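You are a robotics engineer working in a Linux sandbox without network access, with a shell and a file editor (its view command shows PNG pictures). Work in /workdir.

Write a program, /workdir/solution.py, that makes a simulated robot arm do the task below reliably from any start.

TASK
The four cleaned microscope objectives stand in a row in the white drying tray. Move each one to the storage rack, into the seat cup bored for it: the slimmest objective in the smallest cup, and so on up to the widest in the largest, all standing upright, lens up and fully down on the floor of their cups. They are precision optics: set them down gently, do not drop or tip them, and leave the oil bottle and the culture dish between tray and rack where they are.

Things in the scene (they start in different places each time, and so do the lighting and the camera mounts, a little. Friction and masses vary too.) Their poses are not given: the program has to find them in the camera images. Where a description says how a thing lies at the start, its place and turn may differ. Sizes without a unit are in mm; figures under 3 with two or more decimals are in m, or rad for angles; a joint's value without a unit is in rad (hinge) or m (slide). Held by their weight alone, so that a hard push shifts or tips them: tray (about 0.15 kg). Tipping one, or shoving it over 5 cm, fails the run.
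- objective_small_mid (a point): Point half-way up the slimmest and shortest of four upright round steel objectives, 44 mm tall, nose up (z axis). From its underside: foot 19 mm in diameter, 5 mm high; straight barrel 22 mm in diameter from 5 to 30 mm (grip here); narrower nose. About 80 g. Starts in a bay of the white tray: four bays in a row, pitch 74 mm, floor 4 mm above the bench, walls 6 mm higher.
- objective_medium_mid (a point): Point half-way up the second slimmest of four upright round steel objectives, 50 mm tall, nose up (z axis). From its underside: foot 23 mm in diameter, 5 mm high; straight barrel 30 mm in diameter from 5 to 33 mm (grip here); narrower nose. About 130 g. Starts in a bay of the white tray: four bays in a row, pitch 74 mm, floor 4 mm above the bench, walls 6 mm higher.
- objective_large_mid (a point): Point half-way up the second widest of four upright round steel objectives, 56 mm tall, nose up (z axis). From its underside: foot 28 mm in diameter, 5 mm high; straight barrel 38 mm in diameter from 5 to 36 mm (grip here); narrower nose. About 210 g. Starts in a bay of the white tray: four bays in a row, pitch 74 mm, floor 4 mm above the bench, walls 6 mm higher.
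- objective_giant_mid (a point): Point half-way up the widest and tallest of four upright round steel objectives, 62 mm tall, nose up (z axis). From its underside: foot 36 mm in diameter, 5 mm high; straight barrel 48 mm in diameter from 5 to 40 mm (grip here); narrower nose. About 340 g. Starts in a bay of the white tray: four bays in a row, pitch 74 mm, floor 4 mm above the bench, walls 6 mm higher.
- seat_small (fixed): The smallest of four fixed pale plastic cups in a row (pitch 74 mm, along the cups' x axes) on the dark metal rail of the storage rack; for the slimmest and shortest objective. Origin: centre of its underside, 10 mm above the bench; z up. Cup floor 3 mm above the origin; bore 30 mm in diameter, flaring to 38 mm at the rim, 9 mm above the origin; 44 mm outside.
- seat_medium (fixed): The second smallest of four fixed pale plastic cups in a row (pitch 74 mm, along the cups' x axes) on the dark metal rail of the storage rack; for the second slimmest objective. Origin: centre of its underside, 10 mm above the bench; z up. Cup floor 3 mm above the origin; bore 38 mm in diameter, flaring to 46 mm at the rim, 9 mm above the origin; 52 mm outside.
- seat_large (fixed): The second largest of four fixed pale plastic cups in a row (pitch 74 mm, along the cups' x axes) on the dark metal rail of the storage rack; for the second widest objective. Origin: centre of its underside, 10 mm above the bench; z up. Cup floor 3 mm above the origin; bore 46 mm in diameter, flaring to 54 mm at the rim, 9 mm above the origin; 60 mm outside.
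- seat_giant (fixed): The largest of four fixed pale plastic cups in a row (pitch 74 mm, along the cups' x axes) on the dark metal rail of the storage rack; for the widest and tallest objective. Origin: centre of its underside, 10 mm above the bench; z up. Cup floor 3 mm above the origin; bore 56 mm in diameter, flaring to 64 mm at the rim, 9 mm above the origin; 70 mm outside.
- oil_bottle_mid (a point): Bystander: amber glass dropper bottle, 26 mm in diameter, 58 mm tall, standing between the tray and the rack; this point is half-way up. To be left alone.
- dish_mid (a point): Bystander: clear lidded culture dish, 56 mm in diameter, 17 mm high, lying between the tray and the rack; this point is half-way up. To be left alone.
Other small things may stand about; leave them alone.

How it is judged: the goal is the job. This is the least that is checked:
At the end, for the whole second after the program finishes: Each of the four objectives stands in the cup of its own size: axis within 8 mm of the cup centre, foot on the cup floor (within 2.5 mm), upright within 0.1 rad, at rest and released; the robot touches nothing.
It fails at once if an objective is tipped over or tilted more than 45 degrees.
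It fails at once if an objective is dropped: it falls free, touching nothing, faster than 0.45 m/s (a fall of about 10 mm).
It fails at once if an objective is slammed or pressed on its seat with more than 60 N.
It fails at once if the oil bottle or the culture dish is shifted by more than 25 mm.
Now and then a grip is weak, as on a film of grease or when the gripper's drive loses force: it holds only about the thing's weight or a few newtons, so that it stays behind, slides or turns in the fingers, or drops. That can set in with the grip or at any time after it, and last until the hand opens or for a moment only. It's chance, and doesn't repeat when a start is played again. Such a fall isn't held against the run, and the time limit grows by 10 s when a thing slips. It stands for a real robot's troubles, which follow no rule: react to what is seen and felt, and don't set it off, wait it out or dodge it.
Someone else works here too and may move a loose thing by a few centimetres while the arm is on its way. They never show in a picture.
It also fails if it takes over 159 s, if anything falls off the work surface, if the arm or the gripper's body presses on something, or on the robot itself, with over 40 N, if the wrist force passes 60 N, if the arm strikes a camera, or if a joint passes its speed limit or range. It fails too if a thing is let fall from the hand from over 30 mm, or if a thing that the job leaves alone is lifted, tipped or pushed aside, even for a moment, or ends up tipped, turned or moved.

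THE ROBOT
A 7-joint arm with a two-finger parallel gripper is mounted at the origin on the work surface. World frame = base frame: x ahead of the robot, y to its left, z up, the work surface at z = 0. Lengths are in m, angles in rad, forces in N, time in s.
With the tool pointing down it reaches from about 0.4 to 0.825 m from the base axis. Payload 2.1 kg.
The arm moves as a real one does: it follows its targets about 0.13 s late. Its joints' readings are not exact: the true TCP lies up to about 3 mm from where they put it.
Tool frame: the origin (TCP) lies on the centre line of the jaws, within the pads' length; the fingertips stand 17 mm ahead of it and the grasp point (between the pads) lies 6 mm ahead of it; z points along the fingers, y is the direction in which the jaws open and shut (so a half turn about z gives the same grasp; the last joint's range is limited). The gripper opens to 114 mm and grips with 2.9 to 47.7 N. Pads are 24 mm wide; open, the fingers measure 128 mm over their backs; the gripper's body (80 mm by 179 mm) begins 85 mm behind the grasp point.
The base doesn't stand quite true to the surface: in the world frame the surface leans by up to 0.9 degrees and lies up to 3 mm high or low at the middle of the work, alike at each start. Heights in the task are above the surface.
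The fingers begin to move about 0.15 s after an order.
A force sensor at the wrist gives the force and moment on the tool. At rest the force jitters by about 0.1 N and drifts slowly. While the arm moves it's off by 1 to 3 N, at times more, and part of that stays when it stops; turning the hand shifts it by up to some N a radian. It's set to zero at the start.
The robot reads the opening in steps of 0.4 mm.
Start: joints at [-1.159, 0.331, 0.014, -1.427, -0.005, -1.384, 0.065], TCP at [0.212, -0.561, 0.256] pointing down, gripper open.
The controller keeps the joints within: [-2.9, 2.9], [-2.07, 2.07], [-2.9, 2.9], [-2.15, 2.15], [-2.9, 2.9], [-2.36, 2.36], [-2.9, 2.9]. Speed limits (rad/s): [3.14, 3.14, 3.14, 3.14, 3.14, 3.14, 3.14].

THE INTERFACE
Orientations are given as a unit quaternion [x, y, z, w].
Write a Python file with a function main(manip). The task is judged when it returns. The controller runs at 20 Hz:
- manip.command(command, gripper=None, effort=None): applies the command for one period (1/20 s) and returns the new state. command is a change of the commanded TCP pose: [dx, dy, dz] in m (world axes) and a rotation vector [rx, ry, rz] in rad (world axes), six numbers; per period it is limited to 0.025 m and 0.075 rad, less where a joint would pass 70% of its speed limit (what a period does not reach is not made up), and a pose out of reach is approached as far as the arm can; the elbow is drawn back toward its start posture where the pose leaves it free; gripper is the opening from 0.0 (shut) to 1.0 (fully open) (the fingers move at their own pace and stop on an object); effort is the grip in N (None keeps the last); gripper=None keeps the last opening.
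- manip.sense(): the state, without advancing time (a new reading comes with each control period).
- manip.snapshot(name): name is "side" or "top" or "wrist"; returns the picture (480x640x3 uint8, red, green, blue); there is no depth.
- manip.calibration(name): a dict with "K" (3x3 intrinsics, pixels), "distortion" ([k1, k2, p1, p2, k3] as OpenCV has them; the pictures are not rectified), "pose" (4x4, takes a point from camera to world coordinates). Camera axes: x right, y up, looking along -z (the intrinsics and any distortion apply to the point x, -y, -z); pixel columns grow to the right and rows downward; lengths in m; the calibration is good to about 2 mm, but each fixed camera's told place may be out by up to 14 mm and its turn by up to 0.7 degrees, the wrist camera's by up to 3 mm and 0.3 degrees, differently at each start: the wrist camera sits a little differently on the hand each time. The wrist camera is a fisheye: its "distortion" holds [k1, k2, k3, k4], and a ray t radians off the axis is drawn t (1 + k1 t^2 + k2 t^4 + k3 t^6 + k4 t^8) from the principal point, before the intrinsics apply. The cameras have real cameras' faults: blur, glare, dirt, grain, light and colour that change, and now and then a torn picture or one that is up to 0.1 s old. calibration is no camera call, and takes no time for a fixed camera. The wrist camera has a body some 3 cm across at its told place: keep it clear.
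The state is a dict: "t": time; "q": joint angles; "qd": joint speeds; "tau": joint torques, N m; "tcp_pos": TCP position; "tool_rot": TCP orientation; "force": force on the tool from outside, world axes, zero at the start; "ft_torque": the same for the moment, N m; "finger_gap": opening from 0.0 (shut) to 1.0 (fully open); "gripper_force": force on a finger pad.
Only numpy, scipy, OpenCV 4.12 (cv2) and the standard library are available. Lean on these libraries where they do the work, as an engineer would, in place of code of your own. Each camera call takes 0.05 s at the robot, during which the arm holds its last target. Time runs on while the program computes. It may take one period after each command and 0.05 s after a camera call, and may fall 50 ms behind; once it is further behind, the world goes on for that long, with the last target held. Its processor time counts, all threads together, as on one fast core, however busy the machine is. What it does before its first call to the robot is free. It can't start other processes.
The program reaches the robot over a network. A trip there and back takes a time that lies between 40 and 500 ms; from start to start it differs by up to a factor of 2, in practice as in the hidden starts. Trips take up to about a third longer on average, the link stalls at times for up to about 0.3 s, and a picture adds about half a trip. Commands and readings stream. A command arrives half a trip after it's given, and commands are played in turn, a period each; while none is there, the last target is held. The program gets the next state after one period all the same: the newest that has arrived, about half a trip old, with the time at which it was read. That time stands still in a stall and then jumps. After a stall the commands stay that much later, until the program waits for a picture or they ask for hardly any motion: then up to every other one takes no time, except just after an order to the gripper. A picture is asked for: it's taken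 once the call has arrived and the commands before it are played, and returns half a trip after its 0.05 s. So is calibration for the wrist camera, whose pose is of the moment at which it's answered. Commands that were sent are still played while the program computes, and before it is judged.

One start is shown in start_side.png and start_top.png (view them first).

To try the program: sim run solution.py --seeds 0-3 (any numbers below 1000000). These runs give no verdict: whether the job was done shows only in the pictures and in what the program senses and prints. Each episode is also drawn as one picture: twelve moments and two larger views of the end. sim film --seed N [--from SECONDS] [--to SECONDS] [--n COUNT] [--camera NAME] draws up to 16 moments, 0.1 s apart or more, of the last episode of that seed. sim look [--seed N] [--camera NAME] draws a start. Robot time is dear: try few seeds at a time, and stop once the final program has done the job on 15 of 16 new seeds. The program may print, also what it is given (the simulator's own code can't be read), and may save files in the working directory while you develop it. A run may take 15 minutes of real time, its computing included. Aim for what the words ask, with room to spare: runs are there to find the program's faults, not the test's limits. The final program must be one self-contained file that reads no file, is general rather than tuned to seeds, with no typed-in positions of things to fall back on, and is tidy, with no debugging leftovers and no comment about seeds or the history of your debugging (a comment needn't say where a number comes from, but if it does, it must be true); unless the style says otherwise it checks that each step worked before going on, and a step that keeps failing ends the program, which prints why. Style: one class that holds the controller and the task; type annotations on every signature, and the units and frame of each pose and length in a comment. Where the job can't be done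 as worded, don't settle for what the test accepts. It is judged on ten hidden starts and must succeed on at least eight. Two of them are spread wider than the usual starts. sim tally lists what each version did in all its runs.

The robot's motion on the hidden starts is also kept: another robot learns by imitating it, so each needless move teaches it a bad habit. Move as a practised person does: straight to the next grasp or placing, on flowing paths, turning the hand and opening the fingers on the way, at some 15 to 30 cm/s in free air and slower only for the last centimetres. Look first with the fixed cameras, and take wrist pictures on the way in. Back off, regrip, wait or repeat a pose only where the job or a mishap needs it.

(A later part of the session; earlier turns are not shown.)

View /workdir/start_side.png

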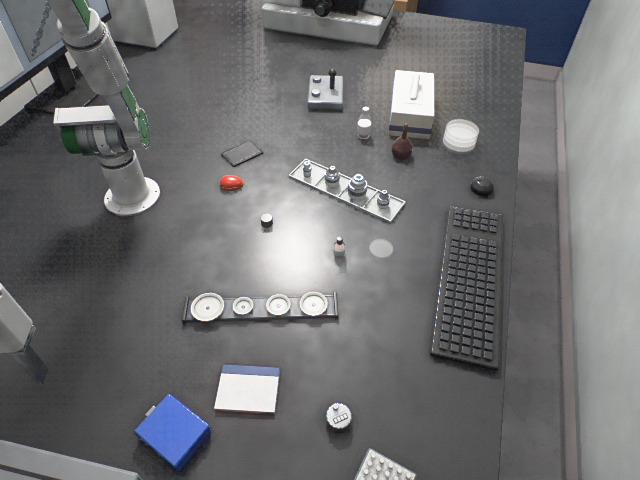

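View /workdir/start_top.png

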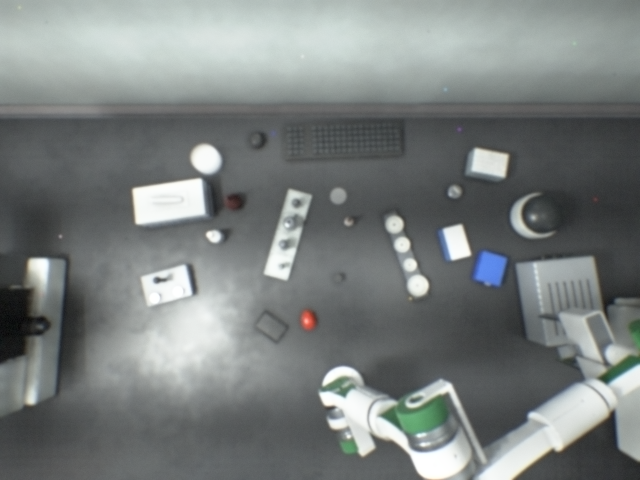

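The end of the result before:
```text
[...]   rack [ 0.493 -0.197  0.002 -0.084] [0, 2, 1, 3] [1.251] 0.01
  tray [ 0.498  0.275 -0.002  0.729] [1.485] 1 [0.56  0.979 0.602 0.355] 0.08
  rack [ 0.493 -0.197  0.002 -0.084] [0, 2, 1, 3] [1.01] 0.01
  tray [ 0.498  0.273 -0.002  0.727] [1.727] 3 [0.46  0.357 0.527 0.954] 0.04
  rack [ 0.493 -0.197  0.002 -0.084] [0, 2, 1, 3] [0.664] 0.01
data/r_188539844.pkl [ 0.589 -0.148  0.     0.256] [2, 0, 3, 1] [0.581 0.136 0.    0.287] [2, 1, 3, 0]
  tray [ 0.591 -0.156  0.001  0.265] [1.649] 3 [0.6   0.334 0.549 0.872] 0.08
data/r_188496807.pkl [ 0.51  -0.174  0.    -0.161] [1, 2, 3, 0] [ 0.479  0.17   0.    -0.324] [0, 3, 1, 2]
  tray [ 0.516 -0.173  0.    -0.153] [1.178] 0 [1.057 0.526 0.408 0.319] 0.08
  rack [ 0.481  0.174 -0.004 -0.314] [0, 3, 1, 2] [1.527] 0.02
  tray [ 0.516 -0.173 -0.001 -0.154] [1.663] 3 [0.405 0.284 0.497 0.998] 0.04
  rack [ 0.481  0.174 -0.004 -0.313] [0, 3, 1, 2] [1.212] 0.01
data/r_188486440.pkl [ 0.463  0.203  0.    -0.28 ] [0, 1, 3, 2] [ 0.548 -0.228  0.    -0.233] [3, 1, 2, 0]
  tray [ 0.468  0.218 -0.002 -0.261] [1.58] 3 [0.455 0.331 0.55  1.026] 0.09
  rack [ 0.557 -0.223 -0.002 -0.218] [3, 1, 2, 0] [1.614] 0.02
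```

```bash
cd /workdir; cat > dev/ana.py <<'E'
import pickle,sys,re,cv2,numpy as np,os
txt=open(sys.argv[1]).read(); verbose=len(sys.argv)>2; T=[]
for blk in re.split(r'\n(?=seed \d+: )','\n'+txt)[1:]:
    seed=re.match(r'seed (\d+)',blk)[1]
    print('\n'.join(l.replace("peaks (forces smoothed over 0.04 s; joint_speed as a share of its limit)","") for l in blk.split('\n') if 'REC' not in l and 'drawn' not in l and l))
    m=re.search(r'REC (\S+)',blk)
    if not m: continue
    D=pickle.load(open(m[1],'rb')); os.system(f'ln -sf {m[1]} data/r_s{seed}.pkl')
    closed=False;ev=[]
    for c,g,s in D['log']:
        if g is not None: closed=g==0;t0=s['t']
        if closed and s['t']>t0+.7 and s['gripper_force']<15: ev.append('%.1f:%.0fN/%.0fmm/z%.0f'%(s['t'],s['gripper_force'],s['finger_gap']*114,s['tcp_pos'][2]*1e3))
    if ev: print('   weak',len(ev),ev[:12])
    if verbose: print('\n'.join('     '+t.replace('array','') for t in D['trace']))
    else: print('    seat',[t.split('seated')[1].replace('array','') for t in D['trace'] if 'seated' in t])
    S=[p[1] for p in D['pics'] if p[0]=='side']
    t=np.vstack([cv2.resize(x[90:390,150:470],None,fx=1.5,fy=1.5) for x in(S[0],S[-1])]);cv2.putText(t,seed,(5,25),0,.8,(255,255,0),2);T.append(t)
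cv2.imwrite('pics/a.png',np.hstack(T)[...,::-1])
E
cat > dev/go.sh <<'E'
cat solution.py dev/rec.py > dev/traced.py; sim run dev/traced.py --seeds $1 > data/out_$1.txt; python3 dev/ana.py data/out_$1.txt $2
E
sh dev/go.sh 6,13,16,23 v
```

View /workdir/pics/a.png

```text
seed 6: ran (45.83 s, 0.92 s of it while the program computed)
  : {'wrist_N': 12.2, 'joint_speed': 0.19}
  printed:
    All four objectives stand in their cups.
       0.0 survey (([0.5111, 0.2355, 0.    , 0.3199]), [3, 1, 0, 2], ([ 0.5695, -0.1748,  0.    , -0.1162]), [1, 0, 3, 2])
       5.1 sight_tray (([0.5058, 0.2413, 0.0025, 0.3237]), 1.38)
       5.1 approach (1, (1, ([0.4715, 0.2314, 0.0065]), 0.7916025415595088))
       7.1 grasp (True, ([  3.8,  -2.3, -31.8]), 29.3, 0.88)
      10.2 sight_rack (([ 0.5671, -0.1777,  0.0023, -0.1106]), [1, 0, 3, 2], 1.5)
      10.2 carry (True, ([  3.8,  -2.3, -31.3]), 29.3, 0.84)
      11.7 touch_down (True, ([0.3, 0.1, 4. ]))
      12.4 stands_seated (True, ([-0.8,  0.7,  0. ]), 0.87)
      15.9 sight_tray (([0.5075, 0.2416, 0.0001, 0.3221]), 1.22)
      15.9 approach (0, (0, ([0.5475, 0.2541, 0.0041]), 0.9639396749303809))
      17.6 grasp (True, ([  1. ,  -1.8, -31.8]), 21.3, 0.79)
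      21.2 sight_rack (([ 0.5671, -0.1777,  0.0023, -0.1106]), [1, 0, 3, 2], 1.19)
      21.2 carry (True, ([  1. ,  -1.8, -30.8]), 21.3, 0.85)
      22.4 touch_down (True, ([-0.3,  0.2,  2.5]))
      22.8 stands_seated (True, ([-1.1,  1.1,  0. ]), 0.85)
      25.9 sight_tray (([ 0.5061,  0.2409, -0.0004,  0.321 ]), 1.63)
      25.9 approach (3, (3, ([0.4048, 0.1992, 0.0036]), 0.9309904264685299))
      27.7 grasp (True, ([  1.5,  -1.7, -36.9]), 47.9, 0.91)
      31.1 sight_rack (([ 0.5671, -0.1777,  0.0023, -0.1106]), [1, 0, 3, 2], 0.95)
      31.1 carry (True, ([  1.5,  -1.7, -35.9]), 47.9, 0.94)
      32.5 touch_down (True, ([-0. ,  0.4,  0.6]))
      32.9 stands_seated (True, ([0.4, 0.8, 0. ]), 1.02)
      36.2 sight_tray (([ 0.508 ,  0.2404, -0.001 ,  0.3205]), 1.61)
      36.2 approach (2, (2, ([0.6089, 0.2822, 0.003 ]), 0.996687572848584))
      37.8 grasp (True, ([  0.8,  -1.8, -35.1]), 37.7, 0.8)
      41.5 sight_rack (([ 0.5671, -0.1777,  0.0023, -0.1106]), [1, 0, 3, 2], 0.73)
      41.5 carry (True, ([  0.8,  -1.8, -34.1]), 37.7, 0.79)
      42.8 touch_down (True, ([-0. ,  0.2,  1.4]))
      43.2 stands_seated (True, ([-0.4,  0.7,  0. ]), 1.02)
seed 13: ran (47.48 s, 0.82 s of it while the program computed)
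  : {'wrist_N': 10.86, 'joint_speed': 0.23}
  printed:
    All four objectives stand in their cups.
       0.0 survey (([ 0.5515, -0.1894,  0.    , -0.3041]), [3, 2, 0, 1], ([ 0.5692,  0.298 ,  0.    , -0.3537]), [0, 2, 1, 3])
       3.9 sight_tray (([ 0.5505, -0.1929,  0.0024, -0.294 ]), 1.47)
       3.9 approach (0, (0, ([ 0.5844, -0.2044,  0.0064]), 0.8910011345454093))
       5.8 grasp (True, ([ -0. ,  -2.4, -31.4]), 21.3, 0.69)
       9.5 sight_rack (([ 0.5644,  0.2984, -0.0021, -0.3412]), [0, 2, 1, 3], 1.6)
       9.5 carry (True, ([ -0. ,  -2.4, -28.9]), 21.3, 0.71)
      11.4 touch_down (True, ([0.6, 1.5, 2.8]))
      11.9 stands_seated (True, ([0.4, 1.9, 0. ]), 0.74)
      15.7 sight_tray (([ 0.5505, -0.1929,  0.0039, -0.2932]), 1.52)
      15.7 approach (2, (2, ([ 0.5094, -0.186 ,  0.0079]), 0.9605682243459991))
      17.3 grasp (True, ([  0.4,  -1.9, -34.6]), 37.7, 0.81)
      21.1 sight_rack (([ 0.5645,  0.2985, -0.0023, -0.3414]), [0, 2, 1, 3], 1.29)
      21.1 carry (True, ([  0.4,  -1.9, -34.1]), 37.7, 0.53)
      22.6 touch_down (True, ([0.2, 0.5, 2.2]))
      23.5 stands_seated (True, ([-0.8,  1.9,  0. ]), 0.81)
      27.4 sight_tray (([ 0.5506, -0.1936,  0.0036, -0.2948]), 1.52)
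      27.4 approach (1, (1, ([ 0.6528, -0.233 ,  0.0076]), 0.8447327711619437))
      29.0 grasp (True, ([  0.3,  -2.4, -32.9]), 29.7, 0.61)
      32.7 sight_rack (([ 0.5645,  0.2985, -0.0023, -0.3414]), [0, 2, 1, 3], 1.07)
      32.7 carry (True, ([  0.3,  -2.4, -32.9]), 29.7, 0.65)
      34.0 touch_down (True, ([-0.1,  0.4,  1.5]))
      34.4 stands_seated (True, ([-1.1,  0.7,  0. ]), 0.81)
      37.9 sight_tray (([ 0.5504, -0.1925,  0.0032, -0.2931]), 1.67)
      37.9 approach (3, (3, ([ 0.448 , -0.171 ,  0.0072]), 0.9281038497242012))
      39.6 grasp (True, ([ -0.2,  -2.4, -36.9]), 47.9, 0.79)
      43.2 sight_rack (([ 0.5645,  0.2985, -0.0023, -0.3414]), [0, 2, 1, 3], 0.83)
      43.2 carry (True, ([ -0.2,  -2.4, -36.4]), 47.9, 0.92)
      44.5 touch_down (True, ([-0.3,  0.6,  1.4]))
      44.9 stands_seated (True, ([-0.4,  0.8,  0. ]), 0.91)
seed 16: ran (44.85 s, 0.78 s of it while the program computed)
  : {'wrist_N': 11.94, 'joint_speed': 0.28}
  printed:
    All four objectives stand in their cups.
       0.0 survey (([ 0.5625, -0.1306,  0.    ,  0.1719]), [0, 3, 1, 2], ([0.4863, 0.2793, 0.    , 0.2469]), [1, 3, 2, 0])
       4.1 sight_tray (([ 0.5644, -0.1157,  0.004 ,  0.1808]), 1.54)
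       4.1 approach (1, (1, ([ 0.6016, -0.1001,  0.008 ]), 1.0986926447866219))
       6.2 grasp (True, ([ -2. ,  -0.6, -32.2]), 29.7, 0.63)
       9.4 sight_rack (([ 0.4845,  0.2947, -0.0019,  0.2546]), [1, 3, 2, 0], 1.58)
       9.4 carry (True, ([ -2. ,  -0.6, -30.2]), 29.7, 0.77)
      10.9 touch_down (True, ([1.2, 1.5, 5.6]))
      11.5 stands_seated (True, ([-0.7,  1.1,  0. ]), 0.69)
      14.8 sight_tray (([ 0.5637, -0.1183,  0.0026,  0.1769]), 1.66)
      14.8 approach (3, (3, ([ 0.531 , -0.1323,  0.0066]), 0.9241619072854519))
      16.4 grasp (True, ([ -0.4,  -0.2, -36.4]), 47.9, 0.8)
      19.8 sight_rack (([ 0.4845,  0.2947, -0.0019,  0.2546]), [1, 3, 2, 0], 1.19)
      19.8 carry (True, ([ -0.4,  -0.2, -36.9]), 47.9, 0.83)
      21.2 touch_down (True, ([0.2, 0.6, 0.7]))
      21.6 stands_seated (True, ([0. , 0.8, 0. ]), 0.84)
      24.9 sight_tray (([ 0.5646, -0.1186,  0.0007,  0.1769]), 1.54)
      24.9 approach (2, (2, ([ 0.6773, -0.089 ,  0.0047]), 1.0781505828989404))
      26.5 grasp (True, ([  0.1,  -0.3, -34.6]), 37.7, 0.82)
      29.9 sight_rack (([ 0.4845,  0.2947, -0.0019,  0.2546]), [1, 3, 2, 0], 1.02)
      29.9 carry (True, ([  0.1,  -0.3, -34.1]), 37.7, 0.66)
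      31.3 touch_down (True, ([-0.1,  0.5,  0.4]))
      31.8 stands_seated (True, ([0. , 0.8, 0. ]), 0.81)
      35.2 sight_tray (([ 0.5634, -0.1181,  0.0024,  0.1766]), 1.52)
      35.2 approach (0, (0, ([ 0.453 , -0.1324,  0.0064]), 0.9726158282054322))
      36.8 grasp (True, ([ -0.1,  -0.1, -32.1]), 21.3, 0.57)
      40.5 sight_rack (([ 0.4845,  0.2947, -0.0019,  0.2546]), [1, 3, 2, 0], 0.67)
      40.5 carry (True, ([ -0.1,  -0.1, -31.1]), 21.3, 0.55)
      41.9 touch_down (True, ([-0.3,  0.5,  0.6]))
      42.3 stands_seated (True, ([0. , 0.4, 0. ]), 0.85)
seed 23: ran (49.59 s, 0.98 s of it while the program computed)
  : {'wrist_N': 11.83, 'joint_speed': 0.23}
  printed:
    All four objectives stand in their cups.
4 run
   weak 2 ['40.5:0N/45mm/z38', '40.5:0N/40mm/z38']
       0.0 survey (([ 0.4722,  0.2817,  0.    , -0.3168]), [2, 0, 3, 1], ([ 0.4967, -0.274 ,  0.    , -0.1999]), [3, 1, 0, 2])
       5.1 sight_tray (([ 0.4743,  0.3071,  0.0007, -0.3032]), 1.61)
       5.1 approach (3, (3, ([0.5145, 0.2945, 0.0047]), 0.9947943001253796))
       7.3 grasp (True, ([  3. ,  -1. , -35.8]), 47.6, 0.91)
      10.9 sight_rack (([ 0.5049, -0.2639,  0.0027, -0.189 ]), [3, 1, 0, 2], 1.21)
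      10.9 carry (True, ([  3. ,  -1. , -34.8]), 47.6, 0.84)
      12.4 touch_down (True, ([-0. ,  0.1,  4. ]))
      12.8 stands_seated (True, ([-1.5,  0.8,  0. ]), 0.98)
      16.6 sight_tray (([ 0.4752,  0.3074,  0.0016, -0.3013]), 1.36)
      16.6 approach (1, (1, ([0.5864, 0.2782, 0.0056]), 1.1089721279484885))
      18.2 grasp (True, ([  3.2,  -1.3, -32.7]), 29.3, 0.82)
      22.1 sight_rack (([ 0.5049, -0.2639,  0.0027, -0.189 ]), [3, 1, 0, 2], 1.1)
      22.1 carry (True, ([  3.2,  -1.3, -31.7]), 29.3, 0.8)
      23.2 touch_down (True, ([-0.5,  0.3,  4.9]))
      23.7 stands_seated (True, ([-2.2,  1.1,  0. ]), 0.93)
      27.4 sight_tray (([ 0.4653,  0.3101, -0.0002, -0.3031]), 1.3)
      27.4 approach (0, (0, ([0.4345, 0.3155, 0.0038]), 1.0262171867237027))
      29.0 grasp (True, ([  1.6,  -1. , -31.4]), 21.3, 0.86)
      33.0 sight_rack (([ 0.5049, -0.2639,  0.0027, -0.189 ]), [3, 1, 0, 2], 1.16)
      33.0 carry (True, ([  1.6,  -1. , -30.9]), 21.3, 0.7)
      34.4 touch_down (True, ([-0.1,  0.3,  2. ]))
      34.7 stands_seated (True, ([-1.1,  0.7,  0. ]), 0.88)
      38.8 sight_tray (([ 0.4736,  0.3076, -0.0003, -0.3028]), 1.6)
      38.8 approach (2, (2, ([0.3653, 0.3486, 0.0037]), 1.159998376720718))
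      40.9 grasp (True, ([  1.6,  -1.2, -34.7]), 37.7, 0.88)
      45.2 sight_rack (([ 0.5049, -0.2639,  0.0027, -0.189 ]), [3, 1, 0, 2], 1.01)
      45.2 carry (True, ([  1.6,  -1.2, -33.7]), 37.7, 0.79)
      46.5 touch_down (True, ([-0.2,  0.1,  2.2]))
      47.1 stands_seated (True, ([-0.4,  0.4,  0. ]), 0.98)
```

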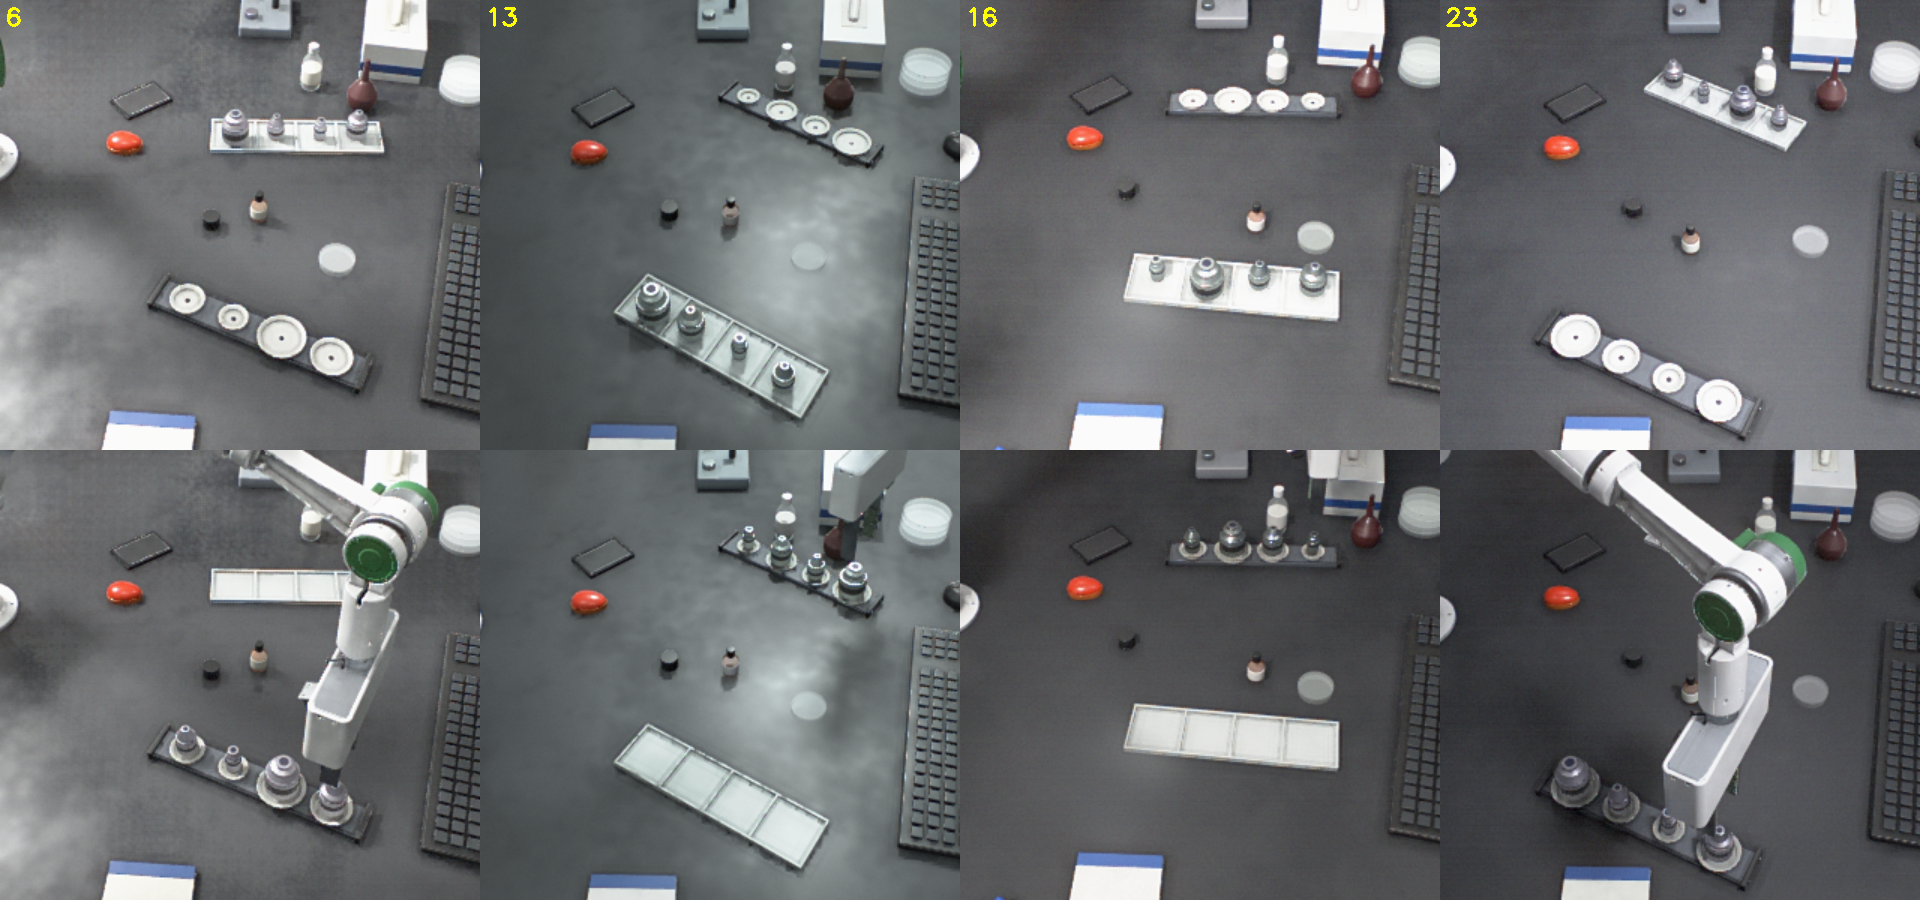

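```bash
cd /workdir; cat > dev/con.py <<'E'
import pickle,sys,numpy as np
np.set_printoptions(precision=1,suppress=True,linewidth=220)
for sd in sys.argv[1:]:
    L=pickle.load(open(f'data/r_s{sd}.pkl','rb'))['log'];closed=False
    for i,(c,g,s) in enumerate(L):
        if g is not None:
            if closed and g>0:
                W=L[i-16:i+8];print(sd,'z',np.array([w[2]['tcp_pos'][2]*1e3 for w in W])-s['tcp_pos'][2]*1e3);print(sd,'F',np.array([w[2]['force'][2] for w in W]))
            closed=g==0
E
python3 dev/con.py 6 16 23
```

```text
6 z [42.5 37.5 32.5 27.5 22.5 17.8 13.4 10.1  6.4  3.9  2.2  1.   0.4  0.1  0.1  0.   0.  -0.  -0.  -0.  -0.  -0.6 -1.  -1.2]
6 F [-1.2 -0.9 -1.3 -0.7 -1.1 -0.9 -1.7 -2.  -2.6 -1.8 -0.8 -1.2 -1.2  2.2  4.8  7.8 10.1 12.1 12.4 12.2 11.5  0.3  0.4  0.2]
6 z [28.2 24.9 20.  16.1 12.4  9.2  6.6  4.6  3.4  2.2  1.6  1.1  0.5  0.1  0.1  0.   0.  -0.  -0.  -0.1 -1.  -1.8 -1.8 -1.9]
6 F [-0.5 -0.7 -0.3 -0.6 -0.2 -0.6 -0.6 -1.5 -0.8 -1.1 -0.9 -0.9 -0.8  1.   2.3  3.8  5.3  6.1  7.   7.9 -0.7 -0.1  0.1  0. ]
6 z [11.3  8.6  6.7  5.4  4.6  3.9  3.4  2.8  2.4  1.8  1.3  0.8  0.2  0.1  0.1  0.1  0.  -0.  -0.  -0.  -1.1 -1.7 -1.8 -1.6]
6 F [-3.9 -3.7 -3.3 -3.5 -3.7 -3.5 -3.1 -2.8 -3.3 -3.5 -3.4 -3.1 -2.7 -0.9  0.9  3.1  6.   6.6  7.3  7.5 -1.3 -0.4 -0.1 -0.2]
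6 z [16.9 13.7 10.3  7.3  5.4  4.3  3.3  2.7  2.2  1.7  1.2  0.8  0.2  0.1  0.   0.   0.  -0.  -0.  -0.  -1.  -1.5 -1.6 -1.6]
6 F [-2.4 -2.  -2.2 -3.1 -2.8 -3.1 -2.5 -2.3 -2.3 -2.5 -2.8 -2.8 -2.3 -0.7  1.   2.2  2.9  3.6  4.   4.7 -0.4  0.3 -0.1  0.1]
16 z [56.3 51.9 45.8 40.7 35.6 30.6 25.5 20.6 15.8 11.5  7.7  4.7  2.4  0.7  0.  -0.   0.   0.   0.   0.  -0.4 -0.7 -1.1 -1. ]
16 F [-1.8 -2.7 -1.9 -1.  -2.  -2.2 -2.1 -2.3 -0.8 -1.6 -2.1 -1.2 -1.9 -1.   6.6 11.1  8.1  7.4  6.2  5.3 -1.  -0.8 -0.1 -0.3]
16 z [14.8 11.2  8.7  6.7  5.2  4.3  3.6  3.1  2.5  2.   1.5  1.   0.5  0.1  0.1  0.   0.   0.  -0.   0.  -0.4 -0.5 -1.  -1.1]
16 F [-3.  -3.7 -2.6 -2.7 -3.1 -2.5 -2.8 -3.  -2.8 -3.  -2.8 -2.8 -2.9 -1.   2.8  5.4  8.2  7.3  6.5  5.6 -0.8 -0.3  0.3  0.1]
16 z [11.7  9.   6.9  5.4  4.5  3.8  3.3  2.8  2.3  1.8  1.2  0.7  0.2  0.1  0.1  0.   0.   0.  -0.   0.  -0.5 -0.7 -1.  -1. ]
16 F [-0.8 -1.5 -2.  -1.6 -1.7 -1.5 -1.3 -1.7 -1.5 -1.7 -1.9 -1.5 -1.3  1.3  3.5  5.5  7.6  6.9  6.7  6.4 -0.5  0.4  0.2  0.3]
16 z [14.8 11.3  8.5  6.5  5.   4.   3.3  2.8  2.3  1.9  1.3  0.8  0.3  0.1  0.1  0.1  0.   0.  -0.   0.  -0.3 -1.  -1.2 -1.2]
16 F [-1.2 -2.4 -1.6 -0.6 -0.6 -1.  -0.9 -0.7 -0.5 -0.6 -0.8 -1.2 -1.   1.1  2.8  4.2  6.   5.7  5.6  5.6  1.4 -0.2 -0.1 -0.2]
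23 z [47.2 42.5 38.6 33.9 28.4 23.7 19.1 14.7 11.4  8.   5.3  3.3  1.6  0.6  0.1  0.   0.   0.  -0.   0.  -0.5 -0.7 -0.7 -0.7]
23 F [-3.2 -4.  -3.2 -1.8 -2.6 -2.7 -3.5 -2.7 -3.9 -3.6 -3.7 -4.2 -3.  -2.9 -0.4  2.4  4.4  4.3  4.4  4.4 -0.3  0.2  0.2  0.2]
23 z [34.7 33.7 31.7 28.4 25.5 20.8 16.6 12.5  8.9  5.8  3.3  1.5  0.3  0.1  0.1  0.1  0.  -0.   0.  -0.  -1.4 -1.9 -1.8 -1.9]
23 F [-1.2 -1.3 -1.2 -1.  -1.8 -0.4 -1.4 -1.2 -0.9 -1.7 -1.7 -1.2 -0.8  2.6  4.5  6.8 11.5 11.  10.8 10.5 -1.  -0.3 -0.3 -0. ]
23 z [20.8 16.9 13.2  9.9  7.2  5.2  3.8  2.9  2.2  1.7  1.2  0.7  0.2  0.1  0.1 -0.   0.  -0.  -0.  -0.  -1.3 -2.2 -2.1 -2.2]
23 F [-0.3 -1.8 -1.  -1.6 -1.3 -1.1 -1.  -1.2 -0.8 -0.8 -0.7 -1.  -0.7  2.   3.3  5.3  6.9  8.1  8.7  9.4 -0.7 -0.2  0.3 -0.2]
23 z [20.5 18.4 15.1 11.6  8.2  5.8  4.2  3.3  2.4  1.9  1.4  0.9  0.3  0.1  0.1  0.   0.  -0.1 -0.1 -0.1 -0.1 -0.3 -1.8 -2.3]
23 F [-2.8 -1.9 -3.  -3.  -3.1 -3.8 -2.7 -2.4 -2.9 -2.9 -2.7 -2.6 -2.7 -1.4  0.8  2.7  4.6  6.6  8.5  8.8  8.   1.9 -0.2  0. ]
```

```bash
cd /workdir; python3 - <<'E'
s=open('solution.py').read()
def rep(a,b):
    global s
    assert s.count(a)==1,(s.count(a),a)
    s=s.replace(a,b)
def between(a,b,new):
    global s
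    i=s.index(a);j=s.index(b,i);s=s[:i]+new+s[j:]
rep('''def support(view: View, outline: Outline, origins: Array, yaw: float = 0.0) -> Array:
    """How well the picture's edges bear out an outline, turned by yaw (rad), at each origin (m, world)."""''','''def support(view: View, outline: Outline, origins: Array, rotation: Array = np.eye(3)) -> Array:
    """How well the picture's edges bear out an outline, turned by rotation, at each origin (m, world)."""''')
rep("outline[:, :3] @ turn(yaw).T, outline[:, 3:6] @ turn(yaw).T\n","outline[:, :3] @ rotation.T, outline[:, 3:6] @ rotation.T\n")
rep("moved[:3], moved[3])[0]","moved[:3], turn(moved[3]))[0]")
rep("a clean outline has about 1.7","a clean rim has about 1.6")
rep('''class ObjectiveMover:''','''def scan(view: View, size: int, centre: Array) -> Optional[Array]:
    """The foot (m, world) of an objective that stands upright anywhere in a wide field about centre."""
    finds = [find_objective(view, size, tile, 0.03) for tile in grid(centre, (0.12, 0.18), 0.06).reshape(-1, 3)]
    for near, _ in sorted(finds, key=lambda find: -find[1])[:6]:
        found, foot, score = identify(view, near, 0.012)
        if found == size and score > OBJECTIVE_SEEN + 0.05:
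            return foot
    return None


def freest_yaw(view: View, size: int, foot: Array, usual: float) -> float:
    """The yaw (rad), near usual if it can be, with least under the fingers beside a foot (m, world)."""
    finger = grid(np.array([0, BARREL_RADIUS[size] + 0.018, 0.02]), (0.015, 0.01), 0.0025)
    costs = {}
    for yaw in np.arctan2(foot[1], foot[0]) + np.radians(np.arange(-90, 91, 15)):
        points = foot + np.vstack([finger, finger * (1, -1, 1)]) @ turn(yaw).T
        gx, gy, clear = cv2.split(cv2.remap(view["edges"], project(view, points), None, cv2.INTER_LINEAR))
        costs[yaw] = np.mean(np.hypot(gx, gy) + 1 - clear) + 0.05 * abs(yaw - usual)
    return min(costs, key=costs.get)


class ObjectiveMover:''')
rep('''        self.strays: dict[int, Array] = {}  # feet (m, world) of unseated objectives outside their bays
        self.foot = np.zeros(3)  # of the held objective (m, hand frame)
''','''        # Objectives that a mishap has left elsewhere: foot (m, world) and the yaw (rad) to grip with.
        self.strays: dict[int, tuple[Array, float]] = {}
        self.foot = np.zeros(3)  # of the held objective (m, hand frame)
        self.lean = 0.0  # its turn about the hand's y axis (rad)
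''')
between("    def expected_foot(","    def cup_floor(",'''    def whereabouts(self, size: int) -> tuple[Array, float]:
        """Where an unseated objective is thought to stand (m, world), and the yaw (rad) to grip it with."""
        return self.strays.get(size, (slot(self.tray, self.bays.index(size), TRAY_FLOOR), self.tray[3]))

''')
between("    # ----- Task -----","    def release(",'''    def hunt(self, size: int) -> None:
        """Look about for an objective that has gone astray near the hand, and note where it stands."""
        print(f"The {NAMES[size]} objective isn't where it should be; looking for it.")
        centre, yaw = np.r_[self.target[:2], (self.tray[2] + self.rack[2]) / 2], self.target[3]
        for shift in ((-0.04, 0, 0), (-0.12, 0.04, 0), (0.03, -0.04, 0)):  # m, hand frame
            stand = centre + turn(yaw) @ shift
            self.travel(over(stand * max(1, INNER_REACH / np.hypot(*stand[:2])), TRAVEL_Z, yaw), MAX_GAP)
            view = self.look()
            foot = scan(view, size, centre)
            if foot is not None:
                self.strays[size] = self.footing(foot) or (foot, freest_yaw(view, size, foot, yaw))
                return
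        raise RuntimeError(f"the {NAMES[size]} objective isn't to be seen upright; it may have fallen over")

    def footing(self, foot: Array) -> Optional[tuple[Array, float]]:
        """If foot (m, world) is in the tray or on the rack: the point on that floor and the row's yaw (rad)."""
        for row, width, floor in ((self.tray, TRAY_HALF[1], TRAY_FLOOR), (self.rack, CUP_RADIUS[1], CUP_FLOOR)):
            along, across, _ = np.abs(turn(-row[3]) @ (foot - row[:3]))
            if along < TRAY_HALF[0] and across < width:
                return np.r_[foot[:2], row[2] + floor], row[3]
        return None

    def sight_held(self, view: View, size: int) -> None:
        """Update how the held objective sits, in case it has slid down or turned between the pads."""
        hand = view["pose"] @ np.linalg.inv(self.mount)
        pivot = np.r_[self.foot[:2], -0.01]
        hangs = pivot[2] - self.foot[2] + np.arange(0, 0.04, 0.001)
        fits = []
        for lean in np.radians(np.arange(-30, 31, 3)):
            tilt = Rotation.from_euler("y", lean).as_matrix()
            feet = pivot - hangs[:, None] * tilt[:, 2]
            outline = objective_outline(size, tilt.T @ (self.mount[:3, 3] - feet[0]))
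            scores = support(view, outline, hand[:3, 3] + feet @ hand[:3, :3].T, hand[:3, :3] @ tilt)
            fits.append((feet[scores.argmax()], lean, scores.max() + (0.1 if lean == 0 else 0.0)))
        foot, lean, score = best(fits)
        if score > OBJECTIVE_SEEN:
            self.foot, self.lean = foot, lean

    # ----- Task -----

    def approach(self, size: int) -> Optional[Array]:
        """Bring the open hand over an objective and return its foot (m, world), or None if it isn't there."""
        place, yaw = self.whereabouts(size)
        height = CLOSE_LOOK_Z if self.tray_sighted and size not in self.strays else ROUGH_LOOK_Z
        if not self.travel(over(place, height, yaw), open_gap(size)):
            return None
        for _ in range(2):
            view = self.look()
            if size not in self.strays:
                self.sight_tray(view)
            found, foot, score = identify(view, self.whereabouts(size)[0], 0.026)
            if found == size and score > OBJECTIVE_SEEN:
                return foot
        if score > OBJECTIVE_SEEN + 0.2 and size not in self.strays:
            self.bays = [{size: found, found: size}.get(other, other) for other in self.bays]
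        else:
            self.hunt(size)
        return None

    def grasp(self, size: int, foot: Array) -> bool:
        """Grip the barrel of the objective that stands at foot (m, world), and see how it sits in the hand."""
        yaw, z = self.whereabouts(size)[1], self.target[2]
        aim = foot - turn(yaw) @ (0, self.foot[1], 0)  # the last grip showed where the camera sees the jaws meet
        aside = np.linalg.norm(aim[:2] - self.target[:2]) > 0.012
        legs = [(over(aim, z - 0.004, yaw), 0.12), (over(aim, z - 0.012, yaw), 0.04 if aside else 0.12),
                (over(aim, foot[2] + GRIP_HEIGHT[size], yaw), 0.14)]
        if self.gap() < open_gap(size) - 0.004 or not self.glide(legs, 0.5):
            return False
        for _ in range(2):
            self.move_fingers(0.0, lambda: self.grip_firm() or self.gap() < 2 * BARREL_RADIUS[size] + 0.001)
            view = self.look()
            on_barrel = abs(self.gap() - 2 * BARREL_RADIUS[size]) < 0.003
            seen, score = find_objective(view, size, foot, 0.014)
            hand = self.reading()
            held = attitude(hand).inv().apply((seen if score > OBJECTIVE_SEEN else foot) - hand[:3])
            centred = on_barrel and np.linalg.norm(held[:2]) < 0.009
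            if centred and self.grip_firm():
                self.foot, self.lean = held, 0.0
                return True
            print(f"The grip on the {NAMES[size]} objective is {'weak' if centred else 'off'}; letting go.")
            self.release()
            if not centred:
                break
        return False

''')
rep('''def grid(''','''def open_gap(size: int) -> float:
    """The distance between the pads (m) with which the hand comes down round an objective."""
    return 2 * BARREL_RADIUS[size] + 0.024


def grid(''')
rep('''    def step(self''','''    def grip_firm(self) -> bool:
        """Whether the pads press with most of the force that was asked for."""
        return self.state["gripper_force"] > 0.6 * GRIP_FORCE

    def step(self''')
rep('''        tcp = self.cup_floor(size) - turn(self.rack[3]) @ self.foot
        return over(tcp, tcp[2] + height, self.rack[3])''','''        pose = np.r_[self.cup_floor(size), self.rack[3], -self.lean, 0.0] + height * UP
        pose[:3] -= attitude(pose).apply(self.foot)
        return pose''')
rep("holds the objective's foot height (m) above","holds the objective upright, height (m) above")
rep("\nPERIOD = 0.05","\nUP = np.eye(6)[2]  # raises a Pose by 1 m\nPERIOD = 0.05")
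rep('''            self.measure_slide(view, size)
            if self.rack_sighted and np.linalg.norm((self.seating_pose(size, 0.0) - self.target)[:2]) < 0.045:
''','''            if self.rack_sighted and np.linalg.norm((self.seating_pose(size, 0.0) - self.target)[:2]) < 0.045:
                self.sight_held(view, size)
''')
between("    def measure_slide(","    def stands_seated(",'''    def touch_down(self, floor: Pose) -> bool:
        """Lower the hand to about floor, the last part creeping, until its load is borne; whether it was."""
        height = max(self.target[2] - floor[2], 0.016)
        creep, creep_top = (floor - 0.006 * UP, 0.012), floor[2] + 0.007
        path = list(self.plan([(floor + (height - 0.008) * UP, 0.1), (floor + 0.007 * UP, 0.1), creep], 0.4))
        forces = [self.state["force"][2]] * 8
        while path and not self.hand_empty():
            stamp = self.state["t"]
            self.step(path.pop(0))
            while self.state["t"] == stamp and self.target[2] < creep_top:  # don't press on unfelt in a stall
                self.step(self.target)
            rest = np.median(forces[-8:])
            forces.append(self.state["force"][2])
            z, rise = self.reading()[2], forces[-1] - rest
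            if z < creep_top and (rise > 4.0 or (rise > 1.5 and forces[-2] - rest > 0.5)):
                self.ease_to(self.target + max(z - self.target[2], 0.0) * UP)
                return True
            if rise > 4.0:  # sooner than expected: stop, and feel for it slowly from here
                self.ease_to(self.target + (z - self.target[2]) * UP)
                self.hold(5)
                path, creep_top = list(self.plan([creep], 0.2)), np.inf
        return False

    def seat(self, size: int) -> None:
        """Set the held objective down in its cup and let go, unless it leaves the hand before."""
        for _ in range(MAX_TRIES):
            floor = self.seating_pose(size, 0.0)
            touched = self.touch_down(floor)
            if self.hand_empty():
                self.ease_to(self.reading())
                return
            if not touched or self.reading()[2] > floor[2] + 0.005:
                seen, score = find_objective(self.look(), size, self.cup_floor(size), 0.02)
                miss = seen - self.cup_floor(size)
                if score > OBJECTIVE_SEEN and np.linalg.norm(miss) > SEAT_TOLERANCE:
                    print(f"The {NAMES[size]} objective caught on its cup; centring it.")
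                    self.foot = self.foot + attitude(floor).inv().apply(miss)
                    self.glide([(self.target + 0.012 * UP, 0.08)], 0.3)
                    self.hold(3)
                    continue
            self.release()
            return
        raise RuntimeError(f"the {NAMES[size]} objective doesn't go down into its cup")

''')
rep('''        for _ in range(2):  # the arm lags behind its commands
            self.step(self.target)
''','''        self.hold(2)
''')
rep('''    def plan(self''','''    def hold(self, periods: int) -> None:
        """Let the arm, which lags behind its commands, catch up."""
        for _ in range(periods):
            self.step(self.target)

    def plan(self''')
rep('''        legs = [(over(self.target, max(top, self.target[2]), self.target[3]), 0.22),
                (over(goal, top, goal[3]), 0.28), (goal, 0.2)]''','''        rise = max(top - self.target[2], 0.0)
        legs = [(self.target + rise * UP, 0.22), (over(goal, top, goal[3]), 0.28), (goal, 0.2)]''')
between("        if self.carry(size) and self.seat","    def run(",'''        if self.carry(size):
            self.seat(size)
        if self.hand_empty():
            print(f"The {NAMES[size]} objective slipped out of the hand.")
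            if np.linalg.norm(self.target[:2] - foot[:2]) < 0.06:  # it has stayed behind
                return False
            self.move_fingers(open_gap(size), lambda: self.gap() > 2 * BARREL_RADIUS[size])
        if self.rack_sighted and self.stands_seated(size):
            return True
        self.hunt(size)
        return False

''')
rep("self.glide([(over(self.target, ROUGH_LOOK_Z, self.target[3]), 0.2)], 0.5)","self.glide([(self.target + 0.07 * UP, 0.2)], 0.5)\n        self.hold(2)")
open('solution.py','w').write(s)
r=open('dev/rec.py').read().replace("round(_last['support'].max(),2))","round(np.degrees(s.lean)))");open('dev/rec.py','w').write(r)
E
cat > dev/t2.py <<'E'
import sys;sys.path.insert(0,'.')
from solution import *
import pickle,glob,time,os
cv2.setNumThreads(1)
np.set_printoptions(precision=3,suppress=True,linewidth=200)
for f in ('188578701','188577123'):
    D=pickle.load(open(f'data/r_{f}.pkl','rb'))
    class Fake:
        def sense(s):return D['pics'][0][2]
        def calibration(s,n):return D['cal'][n]
    m=ObjectiveMover(Fake())
    for n in D['notes']:
        v=make_view(n['im'],n['cal'],m.clear);t=time.process_time()
        if n['tag']=='cup':
            m.foot=n['off'].copy();m.lean=0;m.sight_held(v,n['k']);print(' held',(m.foot-n['off'])*1e3,m.lean,'%.3f'%(time.process_time()-t))
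        if n['tag'] in('tray','seat'):
            print(n['tag'],n['k'],[scan(v,k,np.r_[n['pose'][:2],0]) for k in range(4)],'%.2f'%((time.process_time()-t)/4))
E
OPENBLAS_NUM_THREADS=1 python3 dev/t2.py; python3 dev/show.py s23:4,10,14 s13:8 s16:15,16
```

View /workdir/pics/a.png

```text
tray 0 [array([0.416, 0.198, 0.   ]), array([0.424, 0.009, 0.   ]), array([0.468, 0.252, 0.   ]), array([0.529, 0.294, 0.   ])] 0.40
 held [ 0.  0. -3.] 0.0 0.010
seat 0 [array([ 0.376, -0.185,  0.   ]), None, array([ 0.457, -0.196,  0.   ]), None] 0.42
tray 2 [None, array([0.583, 0.345, 0.   ]), array([0.468, 0.25 , 0.   ]), array([0.53 , 0.291, 0.   ])] 0.39
 held [0. 0. 0.] 0.0 0.009
seat 2 [array([ 0.442, -0.19 ,  0.   ]), array([ 0.531, -0.203,  0.   ]), None, None] 0.41
tray 1 [None, array([0.582, 0.347, 0.   ]), None, array([0.529, 0.292, 0.   ])] 0.39
 held [ 0.  0. -1.] 0.0 0.009
seat 1 [None, None, None, None] 0.42
tray 3 [None, None, array([0.511, 0.179, 0.   ]), array([0.529, 0.291, 0.   ])] 0.36
 held [ 0.  0. -1.] 0.0 0.009
seat 3 [None, None, None, array([ 0.595, -0.203,  0.   ])] 0.40
tray 3 [array([0.522, 0.18 , 0.   ]), array([0.591, 0.156, 0.   ]), None, array([0.451, 0.21 , 0.   ])] 0.39
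 held [0. 0. 0.] 0.0 0.009
seat 3 [None, None, array([ 0.437, -0.255,  0.   ]), None] 0.42
tray 2 [None, array([0.592, 0.154, 0.   ]), array([0.658, 0.131, 0.   ]), None] 0.39
 held [ 0.  0. -1.] 0.0 0.009
seat 2 [None, array([ 0.509, -0.236,  0.   ]), array([ 0.574, -0.219,  0.   ]), None] 0.40
tray 1 [array([0.523, 0.178, 0.   ]), array([0.592, 0.154, 0.   ]), array([0.476, 0.141, 0.   ]), array([0.58 , 0.359, 0.   ])] 0.39
 held [ 2.866  0.    -4.85 ] -0.10471975511965978 0.009
seat 1 [None, array([ 0.503, -0.234,  0.   ]), array([ 0.581, -0.218,  0.   ]), None] 0.43
tray 0 [array([0.523, 0.179, 0.   ]), None, None, None] 0.43
 held [0. 0. 0.] 0.0 0.010
seat 0 [array([ 0.574, -0.217,  0.   ]), None, None, None] 0.46
```

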